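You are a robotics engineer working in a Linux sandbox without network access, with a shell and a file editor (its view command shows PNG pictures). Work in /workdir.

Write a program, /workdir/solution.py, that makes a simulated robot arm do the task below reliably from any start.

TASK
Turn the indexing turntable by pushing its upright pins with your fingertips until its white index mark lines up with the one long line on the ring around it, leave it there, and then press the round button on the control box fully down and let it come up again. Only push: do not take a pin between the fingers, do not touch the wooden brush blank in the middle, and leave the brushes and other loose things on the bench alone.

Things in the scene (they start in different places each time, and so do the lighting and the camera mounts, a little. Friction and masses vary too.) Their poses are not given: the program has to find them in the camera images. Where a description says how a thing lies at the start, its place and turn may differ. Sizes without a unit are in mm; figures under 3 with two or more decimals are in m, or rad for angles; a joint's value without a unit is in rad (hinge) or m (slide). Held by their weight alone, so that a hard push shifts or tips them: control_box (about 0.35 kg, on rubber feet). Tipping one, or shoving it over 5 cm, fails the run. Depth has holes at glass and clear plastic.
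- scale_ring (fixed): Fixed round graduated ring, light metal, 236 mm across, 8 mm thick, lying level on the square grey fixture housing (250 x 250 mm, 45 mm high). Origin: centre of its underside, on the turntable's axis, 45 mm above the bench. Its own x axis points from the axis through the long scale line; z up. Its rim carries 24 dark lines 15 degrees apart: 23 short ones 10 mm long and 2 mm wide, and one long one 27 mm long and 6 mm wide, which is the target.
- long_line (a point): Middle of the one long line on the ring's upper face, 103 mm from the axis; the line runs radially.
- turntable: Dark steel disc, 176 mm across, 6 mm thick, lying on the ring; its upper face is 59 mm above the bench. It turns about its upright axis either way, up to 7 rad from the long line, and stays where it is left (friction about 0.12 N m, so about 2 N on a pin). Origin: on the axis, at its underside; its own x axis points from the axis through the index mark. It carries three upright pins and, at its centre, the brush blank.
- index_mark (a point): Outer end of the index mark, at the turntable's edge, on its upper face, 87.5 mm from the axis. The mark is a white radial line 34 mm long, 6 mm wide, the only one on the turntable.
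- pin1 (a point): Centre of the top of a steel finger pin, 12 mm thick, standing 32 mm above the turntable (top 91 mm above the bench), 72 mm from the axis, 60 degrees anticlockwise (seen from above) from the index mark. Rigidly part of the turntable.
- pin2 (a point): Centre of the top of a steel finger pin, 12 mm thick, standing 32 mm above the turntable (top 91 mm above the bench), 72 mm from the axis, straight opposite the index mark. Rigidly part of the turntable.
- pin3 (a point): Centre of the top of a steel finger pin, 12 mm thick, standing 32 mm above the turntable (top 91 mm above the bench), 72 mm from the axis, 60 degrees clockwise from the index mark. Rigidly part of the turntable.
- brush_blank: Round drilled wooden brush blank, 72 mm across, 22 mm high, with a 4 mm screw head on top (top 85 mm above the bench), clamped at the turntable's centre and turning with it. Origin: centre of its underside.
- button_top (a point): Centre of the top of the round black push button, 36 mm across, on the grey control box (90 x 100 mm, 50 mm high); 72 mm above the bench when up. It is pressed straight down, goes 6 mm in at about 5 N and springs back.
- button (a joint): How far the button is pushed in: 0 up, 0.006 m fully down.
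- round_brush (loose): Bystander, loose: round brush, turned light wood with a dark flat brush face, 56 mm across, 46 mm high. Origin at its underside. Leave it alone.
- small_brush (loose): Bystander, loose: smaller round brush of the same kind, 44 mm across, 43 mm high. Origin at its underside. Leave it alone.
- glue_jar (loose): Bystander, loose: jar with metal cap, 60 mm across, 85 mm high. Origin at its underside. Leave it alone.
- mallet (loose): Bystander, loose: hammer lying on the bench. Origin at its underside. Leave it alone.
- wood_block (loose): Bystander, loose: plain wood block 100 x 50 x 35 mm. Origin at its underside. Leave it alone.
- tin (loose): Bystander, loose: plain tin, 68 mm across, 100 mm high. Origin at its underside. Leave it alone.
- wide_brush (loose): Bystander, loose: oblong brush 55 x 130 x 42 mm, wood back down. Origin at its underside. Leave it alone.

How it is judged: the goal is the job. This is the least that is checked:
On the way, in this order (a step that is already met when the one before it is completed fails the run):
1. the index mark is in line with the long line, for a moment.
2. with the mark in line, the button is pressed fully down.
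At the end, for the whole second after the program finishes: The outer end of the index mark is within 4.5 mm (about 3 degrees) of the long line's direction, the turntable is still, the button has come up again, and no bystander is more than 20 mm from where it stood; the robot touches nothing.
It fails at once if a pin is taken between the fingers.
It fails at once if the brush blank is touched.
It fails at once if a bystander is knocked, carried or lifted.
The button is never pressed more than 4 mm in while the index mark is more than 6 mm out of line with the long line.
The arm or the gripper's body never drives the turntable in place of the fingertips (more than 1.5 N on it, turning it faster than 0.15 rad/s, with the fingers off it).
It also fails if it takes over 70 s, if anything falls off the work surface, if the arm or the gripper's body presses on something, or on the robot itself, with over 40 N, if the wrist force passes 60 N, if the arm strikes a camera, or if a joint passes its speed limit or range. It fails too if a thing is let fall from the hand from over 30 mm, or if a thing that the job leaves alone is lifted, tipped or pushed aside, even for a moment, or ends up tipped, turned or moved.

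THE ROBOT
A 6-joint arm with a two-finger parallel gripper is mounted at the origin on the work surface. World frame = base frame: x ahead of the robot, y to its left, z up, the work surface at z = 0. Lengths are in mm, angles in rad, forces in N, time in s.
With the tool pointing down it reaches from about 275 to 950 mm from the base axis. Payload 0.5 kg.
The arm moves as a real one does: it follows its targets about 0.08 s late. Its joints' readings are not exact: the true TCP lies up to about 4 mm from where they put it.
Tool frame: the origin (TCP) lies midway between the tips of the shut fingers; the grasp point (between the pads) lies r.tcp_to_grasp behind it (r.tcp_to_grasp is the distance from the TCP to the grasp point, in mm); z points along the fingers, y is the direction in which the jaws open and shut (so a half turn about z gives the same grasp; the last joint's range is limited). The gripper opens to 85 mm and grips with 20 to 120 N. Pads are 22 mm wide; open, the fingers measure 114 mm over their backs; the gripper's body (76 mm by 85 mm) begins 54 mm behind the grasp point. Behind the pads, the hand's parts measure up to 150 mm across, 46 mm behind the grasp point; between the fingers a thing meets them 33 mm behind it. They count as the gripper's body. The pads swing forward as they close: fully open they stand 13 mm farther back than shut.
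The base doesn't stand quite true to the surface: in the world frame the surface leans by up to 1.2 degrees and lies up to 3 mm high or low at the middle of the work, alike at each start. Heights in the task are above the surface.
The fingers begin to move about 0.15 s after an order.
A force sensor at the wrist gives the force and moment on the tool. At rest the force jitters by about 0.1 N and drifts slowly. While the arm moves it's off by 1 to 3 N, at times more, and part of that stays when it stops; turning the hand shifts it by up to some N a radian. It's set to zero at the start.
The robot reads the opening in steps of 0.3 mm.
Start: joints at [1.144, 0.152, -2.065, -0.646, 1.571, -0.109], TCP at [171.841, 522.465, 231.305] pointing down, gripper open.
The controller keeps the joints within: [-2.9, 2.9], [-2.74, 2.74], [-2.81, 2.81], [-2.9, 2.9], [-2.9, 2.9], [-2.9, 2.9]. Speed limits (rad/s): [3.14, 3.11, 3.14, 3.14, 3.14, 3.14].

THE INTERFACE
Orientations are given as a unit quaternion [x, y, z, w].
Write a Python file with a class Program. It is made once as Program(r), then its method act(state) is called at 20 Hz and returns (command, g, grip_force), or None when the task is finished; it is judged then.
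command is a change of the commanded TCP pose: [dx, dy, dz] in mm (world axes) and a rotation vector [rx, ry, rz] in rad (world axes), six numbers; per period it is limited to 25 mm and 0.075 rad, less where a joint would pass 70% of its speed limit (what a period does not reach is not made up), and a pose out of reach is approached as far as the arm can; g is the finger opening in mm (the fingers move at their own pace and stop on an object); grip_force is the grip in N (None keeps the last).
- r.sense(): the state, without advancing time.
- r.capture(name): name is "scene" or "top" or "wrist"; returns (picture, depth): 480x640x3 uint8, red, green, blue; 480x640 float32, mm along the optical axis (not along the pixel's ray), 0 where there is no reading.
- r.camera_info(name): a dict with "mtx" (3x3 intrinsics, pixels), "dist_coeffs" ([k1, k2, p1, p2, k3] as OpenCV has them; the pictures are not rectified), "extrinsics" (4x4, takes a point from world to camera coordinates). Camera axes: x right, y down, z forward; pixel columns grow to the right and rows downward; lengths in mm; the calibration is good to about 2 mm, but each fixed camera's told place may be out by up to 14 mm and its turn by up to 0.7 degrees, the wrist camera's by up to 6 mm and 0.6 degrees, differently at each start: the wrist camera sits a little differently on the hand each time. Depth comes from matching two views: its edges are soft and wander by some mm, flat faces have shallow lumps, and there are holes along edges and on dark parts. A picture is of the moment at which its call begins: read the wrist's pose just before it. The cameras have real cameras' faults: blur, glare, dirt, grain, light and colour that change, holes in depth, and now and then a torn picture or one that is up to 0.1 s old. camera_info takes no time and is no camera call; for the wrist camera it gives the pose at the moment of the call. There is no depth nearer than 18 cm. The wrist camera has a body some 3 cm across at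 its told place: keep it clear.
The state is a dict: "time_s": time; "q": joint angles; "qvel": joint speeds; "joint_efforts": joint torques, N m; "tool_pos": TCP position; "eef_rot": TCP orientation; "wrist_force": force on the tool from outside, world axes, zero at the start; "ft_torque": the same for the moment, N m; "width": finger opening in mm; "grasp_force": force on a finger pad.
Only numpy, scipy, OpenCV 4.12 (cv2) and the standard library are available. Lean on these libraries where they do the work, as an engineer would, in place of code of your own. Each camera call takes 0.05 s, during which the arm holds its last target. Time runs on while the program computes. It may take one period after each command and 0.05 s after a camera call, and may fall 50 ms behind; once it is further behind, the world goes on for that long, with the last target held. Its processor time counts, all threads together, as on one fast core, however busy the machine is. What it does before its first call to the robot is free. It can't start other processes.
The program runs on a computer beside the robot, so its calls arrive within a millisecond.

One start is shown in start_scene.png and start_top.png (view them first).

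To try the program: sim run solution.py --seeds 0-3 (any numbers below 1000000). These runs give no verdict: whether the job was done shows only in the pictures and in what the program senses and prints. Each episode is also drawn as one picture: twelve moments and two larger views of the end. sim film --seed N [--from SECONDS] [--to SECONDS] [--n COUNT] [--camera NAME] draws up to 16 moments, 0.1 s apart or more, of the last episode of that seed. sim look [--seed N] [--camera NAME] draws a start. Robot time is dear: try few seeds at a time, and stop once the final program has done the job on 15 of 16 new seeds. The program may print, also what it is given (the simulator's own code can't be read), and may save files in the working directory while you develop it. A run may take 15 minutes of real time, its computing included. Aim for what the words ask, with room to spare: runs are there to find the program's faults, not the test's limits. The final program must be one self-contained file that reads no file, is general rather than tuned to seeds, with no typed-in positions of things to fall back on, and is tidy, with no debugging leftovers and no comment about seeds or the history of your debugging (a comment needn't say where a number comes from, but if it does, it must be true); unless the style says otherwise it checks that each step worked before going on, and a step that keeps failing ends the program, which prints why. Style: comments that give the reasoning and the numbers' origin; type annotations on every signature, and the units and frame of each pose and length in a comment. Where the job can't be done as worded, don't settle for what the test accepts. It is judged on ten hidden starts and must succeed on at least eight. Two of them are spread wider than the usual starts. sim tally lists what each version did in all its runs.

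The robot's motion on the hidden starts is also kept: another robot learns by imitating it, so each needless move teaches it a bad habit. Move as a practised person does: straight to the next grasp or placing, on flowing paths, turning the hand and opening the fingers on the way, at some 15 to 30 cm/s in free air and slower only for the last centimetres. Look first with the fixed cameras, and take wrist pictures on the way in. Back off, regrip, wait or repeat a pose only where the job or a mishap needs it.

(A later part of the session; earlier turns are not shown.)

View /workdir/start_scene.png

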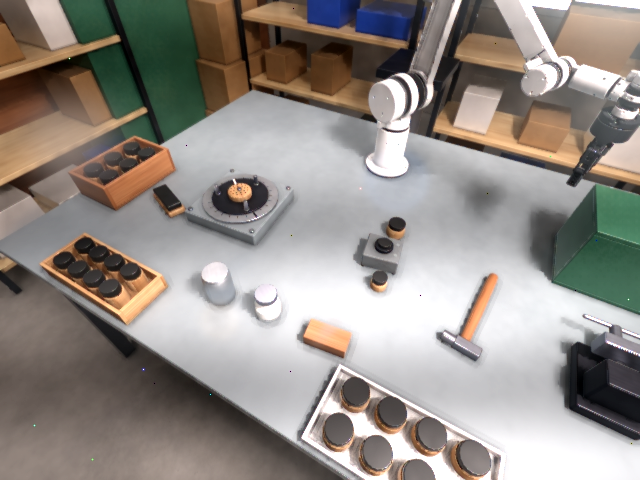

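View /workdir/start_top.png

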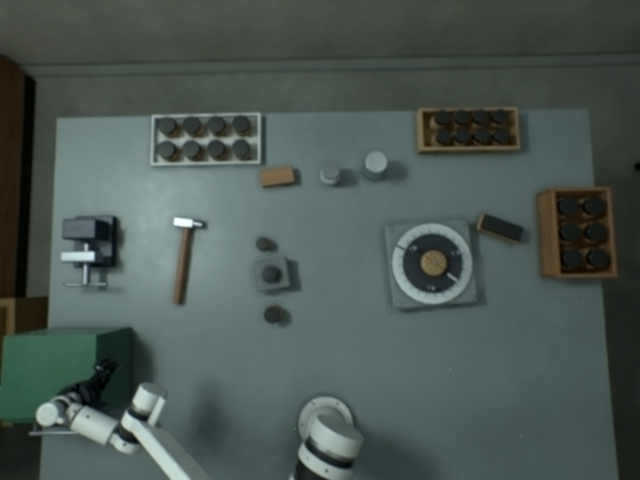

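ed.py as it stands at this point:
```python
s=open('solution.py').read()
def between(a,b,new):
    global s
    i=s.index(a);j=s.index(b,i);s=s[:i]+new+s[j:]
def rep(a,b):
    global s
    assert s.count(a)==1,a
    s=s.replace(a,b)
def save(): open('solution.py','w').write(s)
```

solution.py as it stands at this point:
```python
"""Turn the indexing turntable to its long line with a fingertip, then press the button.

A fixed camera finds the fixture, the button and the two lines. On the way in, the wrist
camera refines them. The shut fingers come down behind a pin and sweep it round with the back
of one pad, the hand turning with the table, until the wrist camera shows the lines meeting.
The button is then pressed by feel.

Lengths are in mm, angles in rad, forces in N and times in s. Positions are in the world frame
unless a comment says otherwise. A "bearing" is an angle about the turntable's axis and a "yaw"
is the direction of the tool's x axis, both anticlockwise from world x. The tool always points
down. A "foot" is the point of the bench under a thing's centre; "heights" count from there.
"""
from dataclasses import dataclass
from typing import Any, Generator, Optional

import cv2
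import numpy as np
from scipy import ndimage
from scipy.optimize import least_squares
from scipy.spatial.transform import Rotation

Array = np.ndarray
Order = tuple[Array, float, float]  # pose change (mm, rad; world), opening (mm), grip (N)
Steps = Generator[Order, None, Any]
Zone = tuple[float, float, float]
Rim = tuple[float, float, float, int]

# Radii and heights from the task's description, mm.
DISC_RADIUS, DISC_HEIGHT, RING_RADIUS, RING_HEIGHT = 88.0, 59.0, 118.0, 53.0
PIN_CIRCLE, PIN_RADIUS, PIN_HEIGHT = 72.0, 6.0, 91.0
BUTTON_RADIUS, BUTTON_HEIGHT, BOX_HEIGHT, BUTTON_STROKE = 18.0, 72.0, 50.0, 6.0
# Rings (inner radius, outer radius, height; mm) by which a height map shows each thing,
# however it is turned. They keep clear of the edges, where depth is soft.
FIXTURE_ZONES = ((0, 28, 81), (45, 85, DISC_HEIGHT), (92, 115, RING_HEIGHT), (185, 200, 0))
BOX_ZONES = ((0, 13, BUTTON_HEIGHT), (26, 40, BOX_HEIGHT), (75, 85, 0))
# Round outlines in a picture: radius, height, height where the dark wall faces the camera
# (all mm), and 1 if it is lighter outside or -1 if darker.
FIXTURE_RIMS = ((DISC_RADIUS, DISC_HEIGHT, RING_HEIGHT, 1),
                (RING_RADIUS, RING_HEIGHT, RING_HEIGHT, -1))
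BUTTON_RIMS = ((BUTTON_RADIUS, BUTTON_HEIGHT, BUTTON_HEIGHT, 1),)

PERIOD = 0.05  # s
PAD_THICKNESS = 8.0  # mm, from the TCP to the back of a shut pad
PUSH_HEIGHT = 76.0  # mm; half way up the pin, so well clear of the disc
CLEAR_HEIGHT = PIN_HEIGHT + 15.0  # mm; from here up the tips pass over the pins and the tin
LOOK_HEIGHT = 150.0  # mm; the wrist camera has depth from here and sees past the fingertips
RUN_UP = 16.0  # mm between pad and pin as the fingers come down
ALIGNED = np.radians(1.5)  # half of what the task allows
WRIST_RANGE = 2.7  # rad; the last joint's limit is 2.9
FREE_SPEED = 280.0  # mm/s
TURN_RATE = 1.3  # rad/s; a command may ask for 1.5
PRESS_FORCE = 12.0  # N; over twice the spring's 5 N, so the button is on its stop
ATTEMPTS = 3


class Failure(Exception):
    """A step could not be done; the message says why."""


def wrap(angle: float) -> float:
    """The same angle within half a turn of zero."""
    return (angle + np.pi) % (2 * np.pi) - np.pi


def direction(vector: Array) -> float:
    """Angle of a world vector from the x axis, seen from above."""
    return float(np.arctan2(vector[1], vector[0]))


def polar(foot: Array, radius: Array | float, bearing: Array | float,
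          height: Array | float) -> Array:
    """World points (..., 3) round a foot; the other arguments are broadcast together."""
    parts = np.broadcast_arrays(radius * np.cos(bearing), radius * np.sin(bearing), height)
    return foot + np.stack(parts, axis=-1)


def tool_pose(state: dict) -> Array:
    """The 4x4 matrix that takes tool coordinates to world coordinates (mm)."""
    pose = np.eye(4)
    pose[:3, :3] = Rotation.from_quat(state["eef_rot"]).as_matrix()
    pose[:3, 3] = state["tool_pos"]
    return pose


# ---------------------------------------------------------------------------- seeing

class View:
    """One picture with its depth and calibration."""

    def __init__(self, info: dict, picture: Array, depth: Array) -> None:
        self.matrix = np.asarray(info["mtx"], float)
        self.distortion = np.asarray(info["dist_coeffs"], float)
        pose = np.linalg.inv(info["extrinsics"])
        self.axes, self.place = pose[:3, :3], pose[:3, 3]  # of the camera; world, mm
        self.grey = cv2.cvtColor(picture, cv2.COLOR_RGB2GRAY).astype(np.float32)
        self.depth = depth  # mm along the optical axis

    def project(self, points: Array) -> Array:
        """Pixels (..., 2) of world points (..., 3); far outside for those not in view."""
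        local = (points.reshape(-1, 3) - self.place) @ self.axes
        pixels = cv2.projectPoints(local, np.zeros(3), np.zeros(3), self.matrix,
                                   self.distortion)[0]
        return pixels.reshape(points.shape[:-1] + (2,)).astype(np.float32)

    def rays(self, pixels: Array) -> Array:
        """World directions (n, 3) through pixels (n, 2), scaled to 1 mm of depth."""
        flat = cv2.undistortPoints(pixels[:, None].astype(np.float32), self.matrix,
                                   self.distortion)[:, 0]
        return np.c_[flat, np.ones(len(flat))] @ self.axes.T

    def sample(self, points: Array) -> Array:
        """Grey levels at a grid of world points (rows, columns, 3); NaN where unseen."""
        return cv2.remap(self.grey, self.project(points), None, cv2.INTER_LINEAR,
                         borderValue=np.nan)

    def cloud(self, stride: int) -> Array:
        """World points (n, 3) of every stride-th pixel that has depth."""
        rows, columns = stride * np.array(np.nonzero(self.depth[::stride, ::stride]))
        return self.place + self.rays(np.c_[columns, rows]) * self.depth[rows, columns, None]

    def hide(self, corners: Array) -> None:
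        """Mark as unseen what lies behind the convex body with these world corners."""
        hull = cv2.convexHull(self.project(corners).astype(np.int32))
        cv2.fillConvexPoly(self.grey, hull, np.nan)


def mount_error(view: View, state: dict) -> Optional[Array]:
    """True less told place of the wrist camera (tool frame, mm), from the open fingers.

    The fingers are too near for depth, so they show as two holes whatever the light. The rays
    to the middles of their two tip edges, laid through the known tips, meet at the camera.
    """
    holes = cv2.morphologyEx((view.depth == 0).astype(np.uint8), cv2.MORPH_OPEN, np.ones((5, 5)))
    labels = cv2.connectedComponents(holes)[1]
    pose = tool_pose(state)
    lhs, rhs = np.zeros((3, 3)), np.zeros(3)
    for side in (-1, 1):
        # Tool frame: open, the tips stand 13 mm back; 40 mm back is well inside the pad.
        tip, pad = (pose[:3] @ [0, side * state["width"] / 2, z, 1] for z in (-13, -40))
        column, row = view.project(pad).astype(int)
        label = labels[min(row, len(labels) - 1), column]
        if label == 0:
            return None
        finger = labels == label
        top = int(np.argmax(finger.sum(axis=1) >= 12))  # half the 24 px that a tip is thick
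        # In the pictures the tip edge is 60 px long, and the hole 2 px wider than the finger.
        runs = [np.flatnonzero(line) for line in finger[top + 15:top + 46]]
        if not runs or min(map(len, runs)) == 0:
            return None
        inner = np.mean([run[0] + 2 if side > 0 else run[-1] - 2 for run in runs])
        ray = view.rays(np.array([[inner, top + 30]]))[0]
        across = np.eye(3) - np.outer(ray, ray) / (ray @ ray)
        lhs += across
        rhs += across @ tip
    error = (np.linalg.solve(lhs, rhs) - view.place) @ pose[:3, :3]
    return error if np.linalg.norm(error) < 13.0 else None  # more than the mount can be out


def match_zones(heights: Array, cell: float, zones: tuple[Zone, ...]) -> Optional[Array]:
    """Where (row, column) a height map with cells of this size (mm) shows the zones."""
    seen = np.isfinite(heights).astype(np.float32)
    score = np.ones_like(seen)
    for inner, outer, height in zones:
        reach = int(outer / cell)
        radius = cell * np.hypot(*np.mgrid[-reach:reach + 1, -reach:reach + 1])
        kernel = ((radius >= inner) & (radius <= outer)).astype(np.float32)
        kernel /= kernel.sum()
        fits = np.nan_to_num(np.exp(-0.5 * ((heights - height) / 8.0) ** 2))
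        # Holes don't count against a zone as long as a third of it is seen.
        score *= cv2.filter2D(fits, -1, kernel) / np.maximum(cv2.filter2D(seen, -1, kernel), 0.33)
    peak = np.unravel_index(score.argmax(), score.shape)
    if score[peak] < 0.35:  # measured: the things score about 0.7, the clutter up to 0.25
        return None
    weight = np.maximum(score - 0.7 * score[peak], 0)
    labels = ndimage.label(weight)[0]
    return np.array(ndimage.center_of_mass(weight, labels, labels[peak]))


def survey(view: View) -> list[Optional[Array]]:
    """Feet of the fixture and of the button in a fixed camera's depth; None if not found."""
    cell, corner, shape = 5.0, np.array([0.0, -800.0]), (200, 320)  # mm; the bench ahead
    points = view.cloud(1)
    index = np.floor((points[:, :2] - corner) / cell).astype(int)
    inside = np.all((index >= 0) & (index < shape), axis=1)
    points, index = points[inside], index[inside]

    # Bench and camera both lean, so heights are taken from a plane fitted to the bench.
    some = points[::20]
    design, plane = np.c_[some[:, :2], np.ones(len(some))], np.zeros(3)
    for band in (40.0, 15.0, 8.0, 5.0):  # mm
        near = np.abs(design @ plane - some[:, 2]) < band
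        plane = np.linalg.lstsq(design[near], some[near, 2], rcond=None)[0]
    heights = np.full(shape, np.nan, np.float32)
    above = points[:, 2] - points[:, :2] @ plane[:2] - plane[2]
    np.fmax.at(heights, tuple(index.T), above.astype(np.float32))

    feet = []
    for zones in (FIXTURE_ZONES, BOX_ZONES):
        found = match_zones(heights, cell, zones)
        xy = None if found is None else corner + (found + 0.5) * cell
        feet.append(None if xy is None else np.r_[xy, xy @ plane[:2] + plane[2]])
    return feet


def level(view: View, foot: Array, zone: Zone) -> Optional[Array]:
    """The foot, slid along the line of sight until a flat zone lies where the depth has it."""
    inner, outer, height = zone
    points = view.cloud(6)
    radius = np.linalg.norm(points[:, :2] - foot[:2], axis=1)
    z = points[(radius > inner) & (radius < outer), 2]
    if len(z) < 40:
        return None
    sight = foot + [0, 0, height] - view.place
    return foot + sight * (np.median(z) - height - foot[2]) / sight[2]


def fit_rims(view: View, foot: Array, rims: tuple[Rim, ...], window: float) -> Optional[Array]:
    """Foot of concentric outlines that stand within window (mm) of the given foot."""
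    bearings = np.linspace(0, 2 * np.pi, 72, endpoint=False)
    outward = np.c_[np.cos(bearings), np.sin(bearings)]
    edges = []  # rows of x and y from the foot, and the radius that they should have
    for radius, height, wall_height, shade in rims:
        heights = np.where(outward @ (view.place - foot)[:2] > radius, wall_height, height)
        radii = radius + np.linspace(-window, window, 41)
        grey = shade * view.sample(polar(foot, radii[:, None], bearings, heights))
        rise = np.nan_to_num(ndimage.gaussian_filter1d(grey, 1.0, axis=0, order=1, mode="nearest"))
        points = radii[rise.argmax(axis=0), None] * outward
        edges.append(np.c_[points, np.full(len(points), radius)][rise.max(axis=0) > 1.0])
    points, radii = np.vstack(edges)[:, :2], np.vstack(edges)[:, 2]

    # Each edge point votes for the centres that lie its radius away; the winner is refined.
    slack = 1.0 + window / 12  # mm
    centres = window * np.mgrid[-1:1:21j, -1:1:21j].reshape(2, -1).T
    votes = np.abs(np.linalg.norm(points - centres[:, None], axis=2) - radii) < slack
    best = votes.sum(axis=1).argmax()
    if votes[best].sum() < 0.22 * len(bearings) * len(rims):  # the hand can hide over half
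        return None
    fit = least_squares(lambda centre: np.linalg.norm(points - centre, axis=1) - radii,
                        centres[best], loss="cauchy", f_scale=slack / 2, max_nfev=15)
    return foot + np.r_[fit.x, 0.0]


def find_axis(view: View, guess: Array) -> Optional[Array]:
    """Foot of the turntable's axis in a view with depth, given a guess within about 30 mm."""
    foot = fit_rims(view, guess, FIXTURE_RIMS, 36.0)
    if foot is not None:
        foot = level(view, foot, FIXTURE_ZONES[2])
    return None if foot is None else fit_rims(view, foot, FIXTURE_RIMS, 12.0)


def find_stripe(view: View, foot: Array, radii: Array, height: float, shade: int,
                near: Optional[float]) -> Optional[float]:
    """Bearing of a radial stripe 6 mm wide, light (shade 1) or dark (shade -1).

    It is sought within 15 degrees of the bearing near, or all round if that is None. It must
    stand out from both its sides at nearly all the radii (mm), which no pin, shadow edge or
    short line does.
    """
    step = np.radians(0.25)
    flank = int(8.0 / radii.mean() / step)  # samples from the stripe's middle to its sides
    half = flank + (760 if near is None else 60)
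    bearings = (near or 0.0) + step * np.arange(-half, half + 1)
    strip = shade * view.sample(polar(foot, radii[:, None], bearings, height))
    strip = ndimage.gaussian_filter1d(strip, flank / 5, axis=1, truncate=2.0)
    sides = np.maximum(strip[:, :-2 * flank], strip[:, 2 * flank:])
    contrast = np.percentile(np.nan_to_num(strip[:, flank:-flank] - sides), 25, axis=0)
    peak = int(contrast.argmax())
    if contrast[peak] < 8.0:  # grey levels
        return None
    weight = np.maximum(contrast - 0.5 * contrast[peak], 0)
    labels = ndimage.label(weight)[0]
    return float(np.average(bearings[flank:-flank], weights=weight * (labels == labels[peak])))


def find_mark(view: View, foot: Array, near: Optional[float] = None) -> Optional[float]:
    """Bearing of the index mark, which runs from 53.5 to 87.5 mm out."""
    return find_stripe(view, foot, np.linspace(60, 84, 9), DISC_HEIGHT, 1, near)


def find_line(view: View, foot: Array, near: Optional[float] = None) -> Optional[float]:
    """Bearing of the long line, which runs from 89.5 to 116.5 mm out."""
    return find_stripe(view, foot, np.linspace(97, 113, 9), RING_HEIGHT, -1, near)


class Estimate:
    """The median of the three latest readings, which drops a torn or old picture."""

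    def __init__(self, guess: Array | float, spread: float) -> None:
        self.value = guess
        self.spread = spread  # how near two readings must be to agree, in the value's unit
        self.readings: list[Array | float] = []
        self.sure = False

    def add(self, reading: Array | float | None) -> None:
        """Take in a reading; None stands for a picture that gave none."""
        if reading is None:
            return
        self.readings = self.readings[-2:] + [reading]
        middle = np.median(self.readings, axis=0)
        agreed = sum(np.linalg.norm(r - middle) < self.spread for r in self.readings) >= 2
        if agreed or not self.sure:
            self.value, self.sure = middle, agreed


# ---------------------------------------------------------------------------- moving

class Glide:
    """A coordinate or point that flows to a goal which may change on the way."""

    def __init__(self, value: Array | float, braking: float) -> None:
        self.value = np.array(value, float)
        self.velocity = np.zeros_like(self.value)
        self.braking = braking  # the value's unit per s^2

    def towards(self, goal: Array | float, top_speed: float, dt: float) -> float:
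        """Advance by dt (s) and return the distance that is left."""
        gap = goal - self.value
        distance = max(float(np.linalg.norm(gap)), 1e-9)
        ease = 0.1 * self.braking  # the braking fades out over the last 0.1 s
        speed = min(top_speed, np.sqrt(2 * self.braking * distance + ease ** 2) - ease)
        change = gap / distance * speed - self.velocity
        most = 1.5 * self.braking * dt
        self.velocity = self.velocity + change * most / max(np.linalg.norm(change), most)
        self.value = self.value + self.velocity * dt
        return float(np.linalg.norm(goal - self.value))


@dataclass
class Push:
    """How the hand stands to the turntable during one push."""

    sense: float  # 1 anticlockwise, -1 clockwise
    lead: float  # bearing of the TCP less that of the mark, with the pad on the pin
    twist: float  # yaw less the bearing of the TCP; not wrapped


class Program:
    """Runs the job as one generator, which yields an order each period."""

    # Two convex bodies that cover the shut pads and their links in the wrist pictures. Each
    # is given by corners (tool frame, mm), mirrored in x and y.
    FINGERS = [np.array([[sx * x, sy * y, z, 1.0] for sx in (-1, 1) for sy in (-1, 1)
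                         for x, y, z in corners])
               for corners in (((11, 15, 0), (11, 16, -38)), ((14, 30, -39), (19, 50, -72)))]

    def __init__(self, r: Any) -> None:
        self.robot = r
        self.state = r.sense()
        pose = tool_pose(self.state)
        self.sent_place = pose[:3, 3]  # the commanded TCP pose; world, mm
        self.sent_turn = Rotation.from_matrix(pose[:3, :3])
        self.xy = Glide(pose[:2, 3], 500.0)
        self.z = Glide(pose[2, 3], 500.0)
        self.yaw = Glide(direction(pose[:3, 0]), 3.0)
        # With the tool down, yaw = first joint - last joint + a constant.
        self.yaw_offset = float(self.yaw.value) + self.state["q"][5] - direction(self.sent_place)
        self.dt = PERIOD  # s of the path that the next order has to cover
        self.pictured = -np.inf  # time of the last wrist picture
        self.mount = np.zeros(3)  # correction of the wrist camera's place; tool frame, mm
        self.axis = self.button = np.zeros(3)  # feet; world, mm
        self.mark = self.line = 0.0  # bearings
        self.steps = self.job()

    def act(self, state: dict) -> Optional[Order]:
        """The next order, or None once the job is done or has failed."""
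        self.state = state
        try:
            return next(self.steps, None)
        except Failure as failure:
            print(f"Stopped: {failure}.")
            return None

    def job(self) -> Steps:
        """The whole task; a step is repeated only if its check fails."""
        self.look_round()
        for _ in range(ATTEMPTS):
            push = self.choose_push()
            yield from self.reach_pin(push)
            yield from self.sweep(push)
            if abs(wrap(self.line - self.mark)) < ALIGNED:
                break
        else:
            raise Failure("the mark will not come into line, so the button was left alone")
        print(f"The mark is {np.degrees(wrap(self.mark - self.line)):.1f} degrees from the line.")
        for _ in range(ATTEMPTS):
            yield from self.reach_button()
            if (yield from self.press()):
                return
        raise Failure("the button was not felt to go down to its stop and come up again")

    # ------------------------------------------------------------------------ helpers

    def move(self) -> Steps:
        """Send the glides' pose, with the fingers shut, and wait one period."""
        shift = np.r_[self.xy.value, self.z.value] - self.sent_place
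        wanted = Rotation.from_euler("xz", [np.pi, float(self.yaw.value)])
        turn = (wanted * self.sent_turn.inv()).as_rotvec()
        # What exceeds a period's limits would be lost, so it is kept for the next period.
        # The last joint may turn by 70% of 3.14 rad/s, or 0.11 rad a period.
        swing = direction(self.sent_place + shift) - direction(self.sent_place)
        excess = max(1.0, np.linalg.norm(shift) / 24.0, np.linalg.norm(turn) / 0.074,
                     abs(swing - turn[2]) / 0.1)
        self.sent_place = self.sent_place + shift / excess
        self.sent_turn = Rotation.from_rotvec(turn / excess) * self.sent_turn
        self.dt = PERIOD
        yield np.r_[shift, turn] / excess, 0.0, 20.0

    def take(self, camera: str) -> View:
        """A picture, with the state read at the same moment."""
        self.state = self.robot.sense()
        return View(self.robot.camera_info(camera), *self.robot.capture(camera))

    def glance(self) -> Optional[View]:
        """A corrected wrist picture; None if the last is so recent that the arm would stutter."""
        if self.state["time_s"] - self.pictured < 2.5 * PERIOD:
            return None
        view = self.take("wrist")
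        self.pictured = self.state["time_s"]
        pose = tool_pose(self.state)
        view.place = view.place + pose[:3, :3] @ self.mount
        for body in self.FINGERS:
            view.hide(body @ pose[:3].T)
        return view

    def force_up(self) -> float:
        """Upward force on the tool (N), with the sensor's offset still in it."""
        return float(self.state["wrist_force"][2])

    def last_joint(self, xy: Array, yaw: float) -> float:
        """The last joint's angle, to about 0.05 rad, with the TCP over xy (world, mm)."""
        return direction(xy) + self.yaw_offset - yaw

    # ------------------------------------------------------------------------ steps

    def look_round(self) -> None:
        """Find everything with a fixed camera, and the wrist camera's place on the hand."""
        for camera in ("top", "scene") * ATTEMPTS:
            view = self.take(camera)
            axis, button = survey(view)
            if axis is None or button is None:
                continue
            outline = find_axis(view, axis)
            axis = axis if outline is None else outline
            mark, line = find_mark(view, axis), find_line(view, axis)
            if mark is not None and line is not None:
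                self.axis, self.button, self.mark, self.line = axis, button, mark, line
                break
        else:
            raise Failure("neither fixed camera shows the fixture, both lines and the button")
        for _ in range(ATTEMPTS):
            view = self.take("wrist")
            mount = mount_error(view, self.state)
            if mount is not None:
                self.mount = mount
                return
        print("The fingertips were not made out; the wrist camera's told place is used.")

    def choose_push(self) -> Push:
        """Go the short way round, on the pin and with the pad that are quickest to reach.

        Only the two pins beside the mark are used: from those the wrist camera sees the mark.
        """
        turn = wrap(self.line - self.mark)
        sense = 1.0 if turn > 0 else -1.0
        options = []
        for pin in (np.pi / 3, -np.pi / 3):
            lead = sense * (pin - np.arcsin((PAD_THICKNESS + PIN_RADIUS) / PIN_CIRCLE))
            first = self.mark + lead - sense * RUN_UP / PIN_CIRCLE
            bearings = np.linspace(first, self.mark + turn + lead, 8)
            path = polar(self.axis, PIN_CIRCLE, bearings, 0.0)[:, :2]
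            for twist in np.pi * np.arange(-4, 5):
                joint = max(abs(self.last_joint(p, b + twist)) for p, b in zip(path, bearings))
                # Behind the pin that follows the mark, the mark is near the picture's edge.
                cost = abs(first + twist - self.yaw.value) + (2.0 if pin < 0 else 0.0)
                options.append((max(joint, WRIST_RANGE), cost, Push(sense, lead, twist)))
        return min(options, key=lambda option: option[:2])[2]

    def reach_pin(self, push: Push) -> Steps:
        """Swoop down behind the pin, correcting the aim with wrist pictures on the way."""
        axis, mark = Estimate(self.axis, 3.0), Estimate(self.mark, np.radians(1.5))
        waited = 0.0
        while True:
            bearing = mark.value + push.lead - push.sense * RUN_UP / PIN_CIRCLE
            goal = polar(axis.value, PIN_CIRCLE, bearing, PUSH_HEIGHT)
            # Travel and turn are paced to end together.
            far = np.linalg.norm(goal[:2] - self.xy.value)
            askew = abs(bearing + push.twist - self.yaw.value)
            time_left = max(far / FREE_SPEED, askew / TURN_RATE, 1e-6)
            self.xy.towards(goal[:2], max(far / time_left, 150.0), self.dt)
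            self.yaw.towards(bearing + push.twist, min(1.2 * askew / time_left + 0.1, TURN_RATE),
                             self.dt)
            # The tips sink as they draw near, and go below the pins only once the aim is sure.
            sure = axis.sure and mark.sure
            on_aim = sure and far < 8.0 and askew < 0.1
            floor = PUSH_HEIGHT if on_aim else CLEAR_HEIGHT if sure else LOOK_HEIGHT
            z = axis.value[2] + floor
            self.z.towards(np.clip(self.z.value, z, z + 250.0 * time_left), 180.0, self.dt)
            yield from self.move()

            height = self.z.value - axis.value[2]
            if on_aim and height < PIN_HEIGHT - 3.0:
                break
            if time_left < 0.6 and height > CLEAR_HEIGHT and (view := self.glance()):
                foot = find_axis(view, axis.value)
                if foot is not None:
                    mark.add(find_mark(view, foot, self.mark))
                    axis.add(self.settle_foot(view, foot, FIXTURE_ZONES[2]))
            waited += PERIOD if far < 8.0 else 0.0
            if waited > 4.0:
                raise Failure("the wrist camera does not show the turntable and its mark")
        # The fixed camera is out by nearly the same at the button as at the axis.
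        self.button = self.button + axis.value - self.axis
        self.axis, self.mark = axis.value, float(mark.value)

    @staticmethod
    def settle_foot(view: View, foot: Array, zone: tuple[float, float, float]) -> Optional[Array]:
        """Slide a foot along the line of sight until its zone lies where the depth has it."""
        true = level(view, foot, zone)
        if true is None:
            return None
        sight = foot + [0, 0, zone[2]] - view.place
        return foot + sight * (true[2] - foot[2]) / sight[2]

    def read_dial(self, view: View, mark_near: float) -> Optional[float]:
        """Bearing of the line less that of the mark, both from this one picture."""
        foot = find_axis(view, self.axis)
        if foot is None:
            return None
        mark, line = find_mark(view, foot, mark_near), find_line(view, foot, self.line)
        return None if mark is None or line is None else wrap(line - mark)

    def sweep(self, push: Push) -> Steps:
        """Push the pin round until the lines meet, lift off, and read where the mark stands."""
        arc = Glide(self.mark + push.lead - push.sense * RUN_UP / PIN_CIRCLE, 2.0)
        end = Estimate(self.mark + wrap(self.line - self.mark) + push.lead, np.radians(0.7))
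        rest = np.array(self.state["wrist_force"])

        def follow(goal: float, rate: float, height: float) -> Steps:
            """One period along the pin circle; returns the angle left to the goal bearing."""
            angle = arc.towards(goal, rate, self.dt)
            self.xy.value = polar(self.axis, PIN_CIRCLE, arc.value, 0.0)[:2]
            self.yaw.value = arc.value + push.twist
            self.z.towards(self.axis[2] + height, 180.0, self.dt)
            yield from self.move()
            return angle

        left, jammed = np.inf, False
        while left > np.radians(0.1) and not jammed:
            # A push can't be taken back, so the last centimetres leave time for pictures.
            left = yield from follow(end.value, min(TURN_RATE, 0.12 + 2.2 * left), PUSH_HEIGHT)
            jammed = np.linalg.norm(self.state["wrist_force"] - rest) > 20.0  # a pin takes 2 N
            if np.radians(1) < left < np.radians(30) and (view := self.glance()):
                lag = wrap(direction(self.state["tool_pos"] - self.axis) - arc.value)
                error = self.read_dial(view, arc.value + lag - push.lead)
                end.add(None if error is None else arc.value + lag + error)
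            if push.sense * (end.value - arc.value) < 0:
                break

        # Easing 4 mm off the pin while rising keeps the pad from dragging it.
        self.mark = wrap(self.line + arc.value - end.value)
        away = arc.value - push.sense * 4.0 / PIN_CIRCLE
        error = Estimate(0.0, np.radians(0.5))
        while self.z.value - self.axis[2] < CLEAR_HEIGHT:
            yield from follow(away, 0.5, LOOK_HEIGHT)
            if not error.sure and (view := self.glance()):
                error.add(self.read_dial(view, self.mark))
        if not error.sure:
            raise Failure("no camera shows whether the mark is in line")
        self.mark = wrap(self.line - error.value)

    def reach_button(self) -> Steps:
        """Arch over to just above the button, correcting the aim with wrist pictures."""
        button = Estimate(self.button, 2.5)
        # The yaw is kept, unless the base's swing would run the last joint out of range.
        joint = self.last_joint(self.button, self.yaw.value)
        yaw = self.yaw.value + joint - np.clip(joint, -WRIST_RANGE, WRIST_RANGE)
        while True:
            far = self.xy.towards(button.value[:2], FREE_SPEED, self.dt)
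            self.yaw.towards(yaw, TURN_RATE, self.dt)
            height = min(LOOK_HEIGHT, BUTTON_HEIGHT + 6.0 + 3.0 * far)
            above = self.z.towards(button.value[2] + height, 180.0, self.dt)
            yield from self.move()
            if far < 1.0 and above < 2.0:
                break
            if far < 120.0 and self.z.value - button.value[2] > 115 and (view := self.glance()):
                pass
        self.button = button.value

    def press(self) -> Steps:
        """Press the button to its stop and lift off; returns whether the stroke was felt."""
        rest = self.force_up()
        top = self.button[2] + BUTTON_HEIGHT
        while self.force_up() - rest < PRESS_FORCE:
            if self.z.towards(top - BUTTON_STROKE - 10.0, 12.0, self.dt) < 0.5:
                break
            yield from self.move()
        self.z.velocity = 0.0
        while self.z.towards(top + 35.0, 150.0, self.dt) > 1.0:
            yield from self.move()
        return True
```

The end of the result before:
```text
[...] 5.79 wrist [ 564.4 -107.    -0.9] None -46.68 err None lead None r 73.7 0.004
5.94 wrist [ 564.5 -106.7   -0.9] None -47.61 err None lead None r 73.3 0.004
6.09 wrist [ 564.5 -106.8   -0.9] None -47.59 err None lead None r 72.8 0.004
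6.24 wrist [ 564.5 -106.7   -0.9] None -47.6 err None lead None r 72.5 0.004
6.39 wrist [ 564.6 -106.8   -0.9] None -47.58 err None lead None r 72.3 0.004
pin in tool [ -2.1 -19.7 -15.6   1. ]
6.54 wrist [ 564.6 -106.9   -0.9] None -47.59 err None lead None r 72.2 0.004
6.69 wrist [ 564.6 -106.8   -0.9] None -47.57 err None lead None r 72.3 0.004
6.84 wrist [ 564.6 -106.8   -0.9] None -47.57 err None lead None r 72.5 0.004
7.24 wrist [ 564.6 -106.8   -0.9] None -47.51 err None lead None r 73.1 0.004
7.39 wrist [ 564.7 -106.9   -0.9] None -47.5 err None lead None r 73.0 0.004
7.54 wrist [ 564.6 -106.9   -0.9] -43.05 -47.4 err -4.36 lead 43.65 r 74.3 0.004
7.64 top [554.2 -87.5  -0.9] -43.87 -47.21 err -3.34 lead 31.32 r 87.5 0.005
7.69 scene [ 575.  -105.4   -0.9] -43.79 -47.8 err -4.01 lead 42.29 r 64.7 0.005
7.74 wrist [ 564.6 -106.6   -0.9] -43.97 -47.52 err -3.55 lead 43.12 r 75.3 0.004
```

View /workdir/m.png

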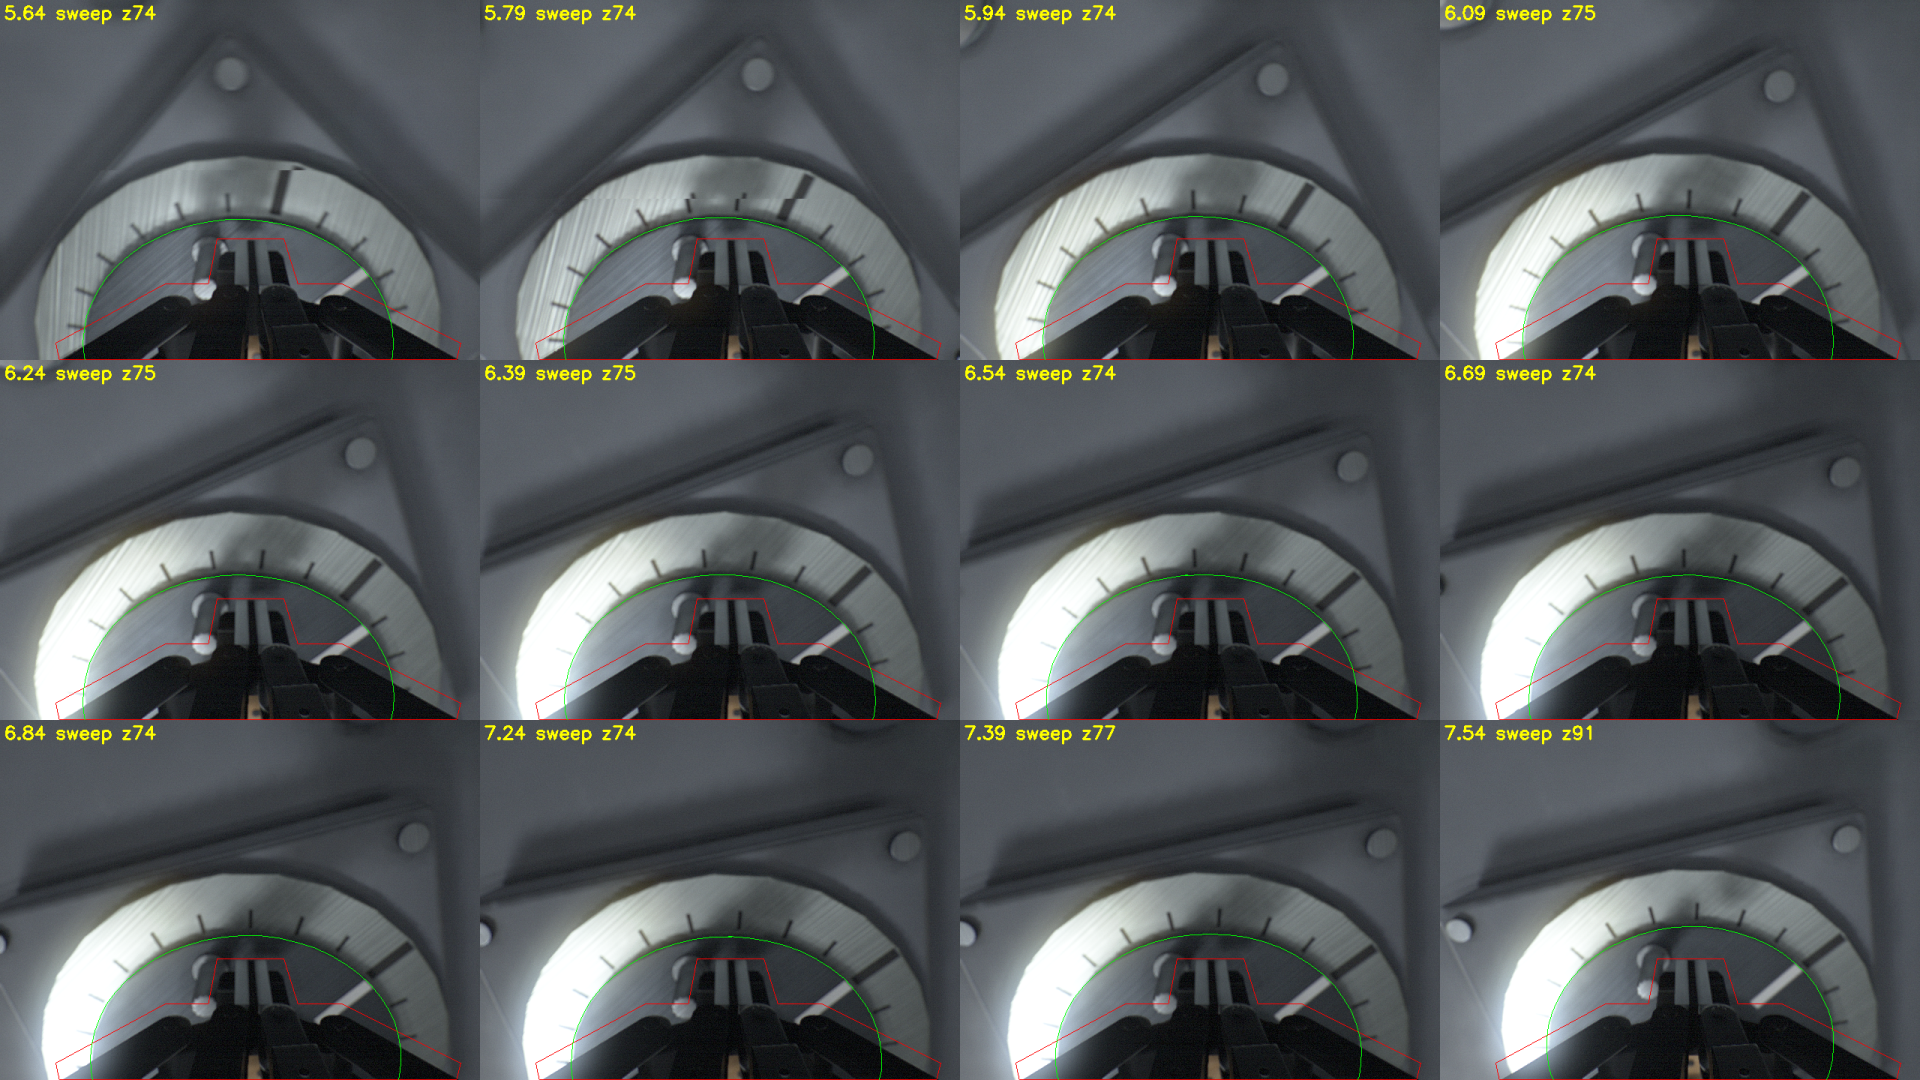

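```bash
cd /workdir; cat > e2.py <<'E'
from ed import *
import ed
rep("((14, 30, -39), (19, 50, -72))","((11, 30, -42), (15, 52, -72))")
rep('''    """Bearing of the index mark, which runs from 53.5 to 87.5 mm out."""
    return find_stripe(view, foot, np.linspace(60, 84, 9), DISC_HEIGHT, 1, near)
''','''    """Bearing of the index mark, which runs from 53.5 to 87.5 mm out.

    Its whole length tells it from the pins. Once its bearing is roughly known, the outer end
    that the hand leaves in view is enough.
    """
    radii = np.linspace(57 if near is None else 72, 84, 9)
    return find_stripe(view, foot, radii, DISC_HEIGHT, 1, near)
''')
rep("PAD_THICKNESS = 8.0  # mm, from the TCP to the back of a shut pad\n",'''PIN_OFFSET = 19.7  # mm along tool y to a pin on a shut finger's back; measured in wrist pictures
PUSH_CIRCLE = np.sqrt(PIN_CIRCLE ** 2 - PIN_OFFSET ** 2)  # mm; centres the pin on the finger
''')
rep("np.arcsin((PAD_THICKNESS + PIN_RADIUS) / PIN_CIRCLE)","np.arcsin(PIN_OFFSET / PIN_CIRCLE)")
rep("RUN_UP = 16.0  # mm between pad and pin as the fingers come down","RUN_UP = 14.0 / PIN_CIRCLE  # rad; leaves 14 mm to the pin as the fingers come down")
ed.s=ed.s.replace("RUN_UP / PIN_CIRCLE","RUN_UP").replace("polar(self.axis, PIN_CIRCLE","polar(self.axis, PUSH_CIRCLE").replace("polar(axis.value, PIN_CIRCLE","polar(axis.value, PUSH_CIRCLE")
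rep("; far outside for those not in view","")
rep("< 2.5 * PERIOD:","< 3.5 * PERIOD:")
rep('''        self.pictured = self.state["time_s"]
''','''        self.pictured = self.state["time_s"]
        self.dt = 2 * PERIOD  # the next order makes up for the period that the picture took
''')
rep("axis.add(self.settle_foot(view, foot, FIXTURE_ZONES[2]))","axis.add(foot)")
rep("if time_left < 0.6 and height > CLEAR_HEIGHT and (view","if time_left < 0.6 and (far > 20.0 or not sure) and (view")
i=ed.s.index("    @staticmethod\n    def settle_foot")
ed.s=ed.s[:i]+'''    def follow(self, push: Push, goal: float, rate: float, height: float) -> Steps:
        """One period round the axis, towards a bearing and a height; returns the angle left."""
        left = self.arc.towards(goal, rate, self.dt)
        self.xy.place(polar(self.axis, PUSH_CIRCLE, self.arc.value, 0.0)[:2])
        self.yaw.place(self.arc.value + push.twist)
        self.z.towards(self.axis[2] + height, LIFT_SPEED, self.dt)
        yield from self.move()
        return left

    def sweep(self, push: Push) -> Steps:
        """Push the pin round until the wrist camera has the mark on the line."""
        self.arc.place(self.mark + push.lead - push.sense * RUN_UP)
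        end = Estimate(self.mark + wrap(self.line - self.mark) + push.lead, np.radians(0.7))
        goal, left = end.value, abs(end.value - self.arc.value)
        rest = np.array(self.state["wrist_force"])
        while left > np.radians(0.05):
            # A push can't be taken back, so the last centimetres leave time for pictures.
            yield from self.follow(push, goal, min(TURN_RATE, 0.12 + 2.2 * left), PUSH_HEIGHT)
            if np.linalg.norm(self.state["wrist_force"] - rest) > 20.0:  # a pin takes 2 N
                print("The push met too much force and was broken off.")
                break
            if np.radians(1) < left < np.radians(25) and (view := self.glance()):
                end.add(self.read_end(view, push))
                goal = end.value if end.sure else goal
            left = push.sense * (goal - self.arc.value)
        self.mark = wrap(self.line + self.arc.value - goal)

    def read_end(self, view: View, push: Push) -> Optional[float]:
        """The TCP's bearing at which the push should end, by one wrist picture."""
        foot = fit_rims(view, self.axis, FIXTURE_RIMS, 12.0)
        if foot is None:
            return None
        # Where the hand or glare hides a line, the finger on the pin still tells where the
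        # mark is, and the long line is where the fixed camera saw it.
        pushed = direction(self.state["tool_pos"] - foot) - push.lead
        mark, line = find_mark(view, foot, pushed), find_line(view, foot, self.line)
        short = (self.line if line is None else line) - (pushed if mark is None else mark)
        now = direction(self.state["tool_pos"] - self.axis)
        return self.arc.value + wrap(now + short - self.arc.value)

    def read_error(self, view: View, foot: Optional[Array]) -> Optional[float]:
        """Bearing of the mark less that of the line, both about this foot in this picture."""
        if foot is None:
            return None
        mark, line = find_mark(view, foot, self.mark), find_line(view, foot, self.line)
        if mark is None and not np.isnan(view.grey).any():  # a fixed camera sees all round
            mark = find_mark(view, foot)
        return None if mark is None or line is None else wrap(mark - line)

    def lift_off(self, push: Push) -> Steps:
        """Leave the pin and see where the mark stands; returns its angle from the line."""
        error = Estimate(0.0, np.radians(0.5))
        # Easing 4 mm off the pin while rising keeps the finger from dragging it.
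        away = self.arc.value - push.sense * 4.0 / PIN_CIRCLE
        while self.z.value - self.axis[2] < (CLEAR_HEIGHT if error.sure else LOOK_HEIGHT - 1.0):
            yield from self.follow(push, away, 0.5, LOOK_HEIGHT)
            if not error.sure and (view := self.glance()):
                error.add(self.read_error(view, fit_rims(view, self.axis, FIXTURE_RIMS, 12.0)))

        # Failing that, the fixed cameras get their view as the arm leaves for the button.
        for camera in ("top", "scene") * 2 * ATTEMPTS:
            if error.sure:
                break
            for _ in range(4):
                self.head_for(self.button, LOOK_HEIGHT)
                yield from self.move()
            view = self.take(camera)
            error.add(self.read_error(view, find_axis(view, self.axis)))
        if not error.sure:
            raise Failure("no camera shows whether the mark is in line")
        self.mark = wrap(self.line + error.value)
        return error.value

    def head_for(self, foot: Array, height: float) -> float:
        """Advance the glides towards a height over a foot; returns the distance left (mm)."""
        # The yaw is kept, unless the base's swing would run the last joint out of range.
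        joint = self.last_joint(foot, self.yaw.value)
        self.yaw.towards(self.yaw.value + joint - np.clip(joint, -WRIST_RANGE, WRIST_RANGE),
                         TURN_RATE, self.dt)
        return float(np.hypot(self.xy.towards(foot[:2], FREE_SPEED, self.dt),
                              self.z.towards(foot[2] + height, LIFT_SPEED, self.dt)))

    def reach_button(self) -> Steps:
        """Arch over to just above the button, correcting the aim with wrist pictures."""
        button = Estimate(self.button, 2.0)
        left = np.inf
        while left > 1.5:
            far = np.linalg.norm(self.button[:2] - self.xy.value)
            left = self.head_for(self.button, LOOK_HEIGHT if far > 25.0 else BUTTON_HEIGHT + 5.0)
            yield from self.move()
            if far < 130.0 and self.z.value - self.button[2] > 125.0 and (view := self.glance()):
                button.add(find_button(view, self.button))
                self.button = button.value if button.sure else self.button

    def press(self) -> Steps:
        """Press the button to its stop and lift off; returns whether the stroke was felt."""
        rest = self.force_up()
        top = self.button[2] + BUTTON_HEIGHT
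        while self.force_up() - rest < PRESS_FORCE:
            if self.z.towards(top - BUTTON_STROKE - 8.0, 12.0, self.dt) < 0.5:
                break
            yield from self.move()
        self.z.place(self.z.value)
        while self.z.towards(top + 35.0, LIFT_SPEED, self.dt) > 1.0:
            yield from self.move()
        return True
'''
rep("TURN_RATE = 1.3","LIFT_SPEED = 180.0  # mm/s\nTURN_RATE = 1.3")
rep("250.0 * time_left), 180.0, self.dt)","250.0 * time_left), LIFT_SPEED, self.dt)")
rep('''            if abs(wrap(self.line - self.mark)) < ALIGNED:
''','''            error = yield from self.lift_off(push)
            if abs(error) < ALIGNED:
''')
rep("np.degrees(wrap(self.mark - self.line))","np.degrees(error)")
rep('''        self.value = np.array(value, float)
        self.velocity = np.zeros_like(self.value)
        self.braking = braking  # the value's unit per s^2
''','''        self.braking = braking  # the value's unit per s^2
        self.place(value)

    def place(self, value: Array | float) -> None:
        """Put it at a value, at rest."""
        self.value = np.array(value, float)
        self.velocity = np.zeros_like(self.value)
''')
rep('''        # With the tool down, yaw''','''        self.arc = Glide(0.0, 2.0)  # the TCP's bearing, which sets xy and yaw during a push
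        # With the tool down, yaw''')
rep('''def find_stripe''','''def find_button(view: View, guess: Array) -> Optional[Array]:
    """Foot of the button in a wrist view, given a guess within about 12 mm."""
    foot = level(view, guess, BOX_ZONES[1])
    return None if foot is None else fit_rims(view, foot, BUTTON_RIMS, 14.0)


def find_stripe''')
save()
E
python3 e2.py
python3 - <<'E'
s=open('/workdir/mk.sh').read()
s=s.replace("            pickle.dump(s.L","""            for i,p in enumerate(s.L['pics']):
                s.L['pics'][i]=fn.replace('d/r','d/p')+str(i);pickle.dump(p,open(s.L['pics'][i],'wb'))
            pickle.dump(s.L""")
open('/workdir/mk.sh','w').write(s)
E
sh mk.sh; sim run dev.py --seeds 0-1
```

```text
seed 0: ran (12.11 s, 0.11 s of it while the program computed)
  peaks (forces smoothed over 0.04 s; joint_speed as a share of its limit): {'wrist_N': 16.85, 'joint_speed': 0.41}
  printed:
    The mark is -0.5 degrees from the line.
    final top -1.28; final scene -0.75; d/r_519_137.pkl mount [ 3.6 -3.5  3.7]
seed 1: ran (12.34 s, 0.09 s of it while the program computed)
  peaks (forces smoothed over 0.04 s; joint_speed as a share of its limit): {'wrist_N': 13.37, 'joint_speed': 0.37}
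  printed:
    The mark is 0.0 degrees from the line.
    final top -0.01; final scene 0.32; d/r_566_-108.pkl mount [3.4 2.8 2.6]
seed 0 drawn, picture: /workdir/pics/film_18_0.png
seed 1 drawn, picture: /workdir/pics/film_18_1.png
2 run
```

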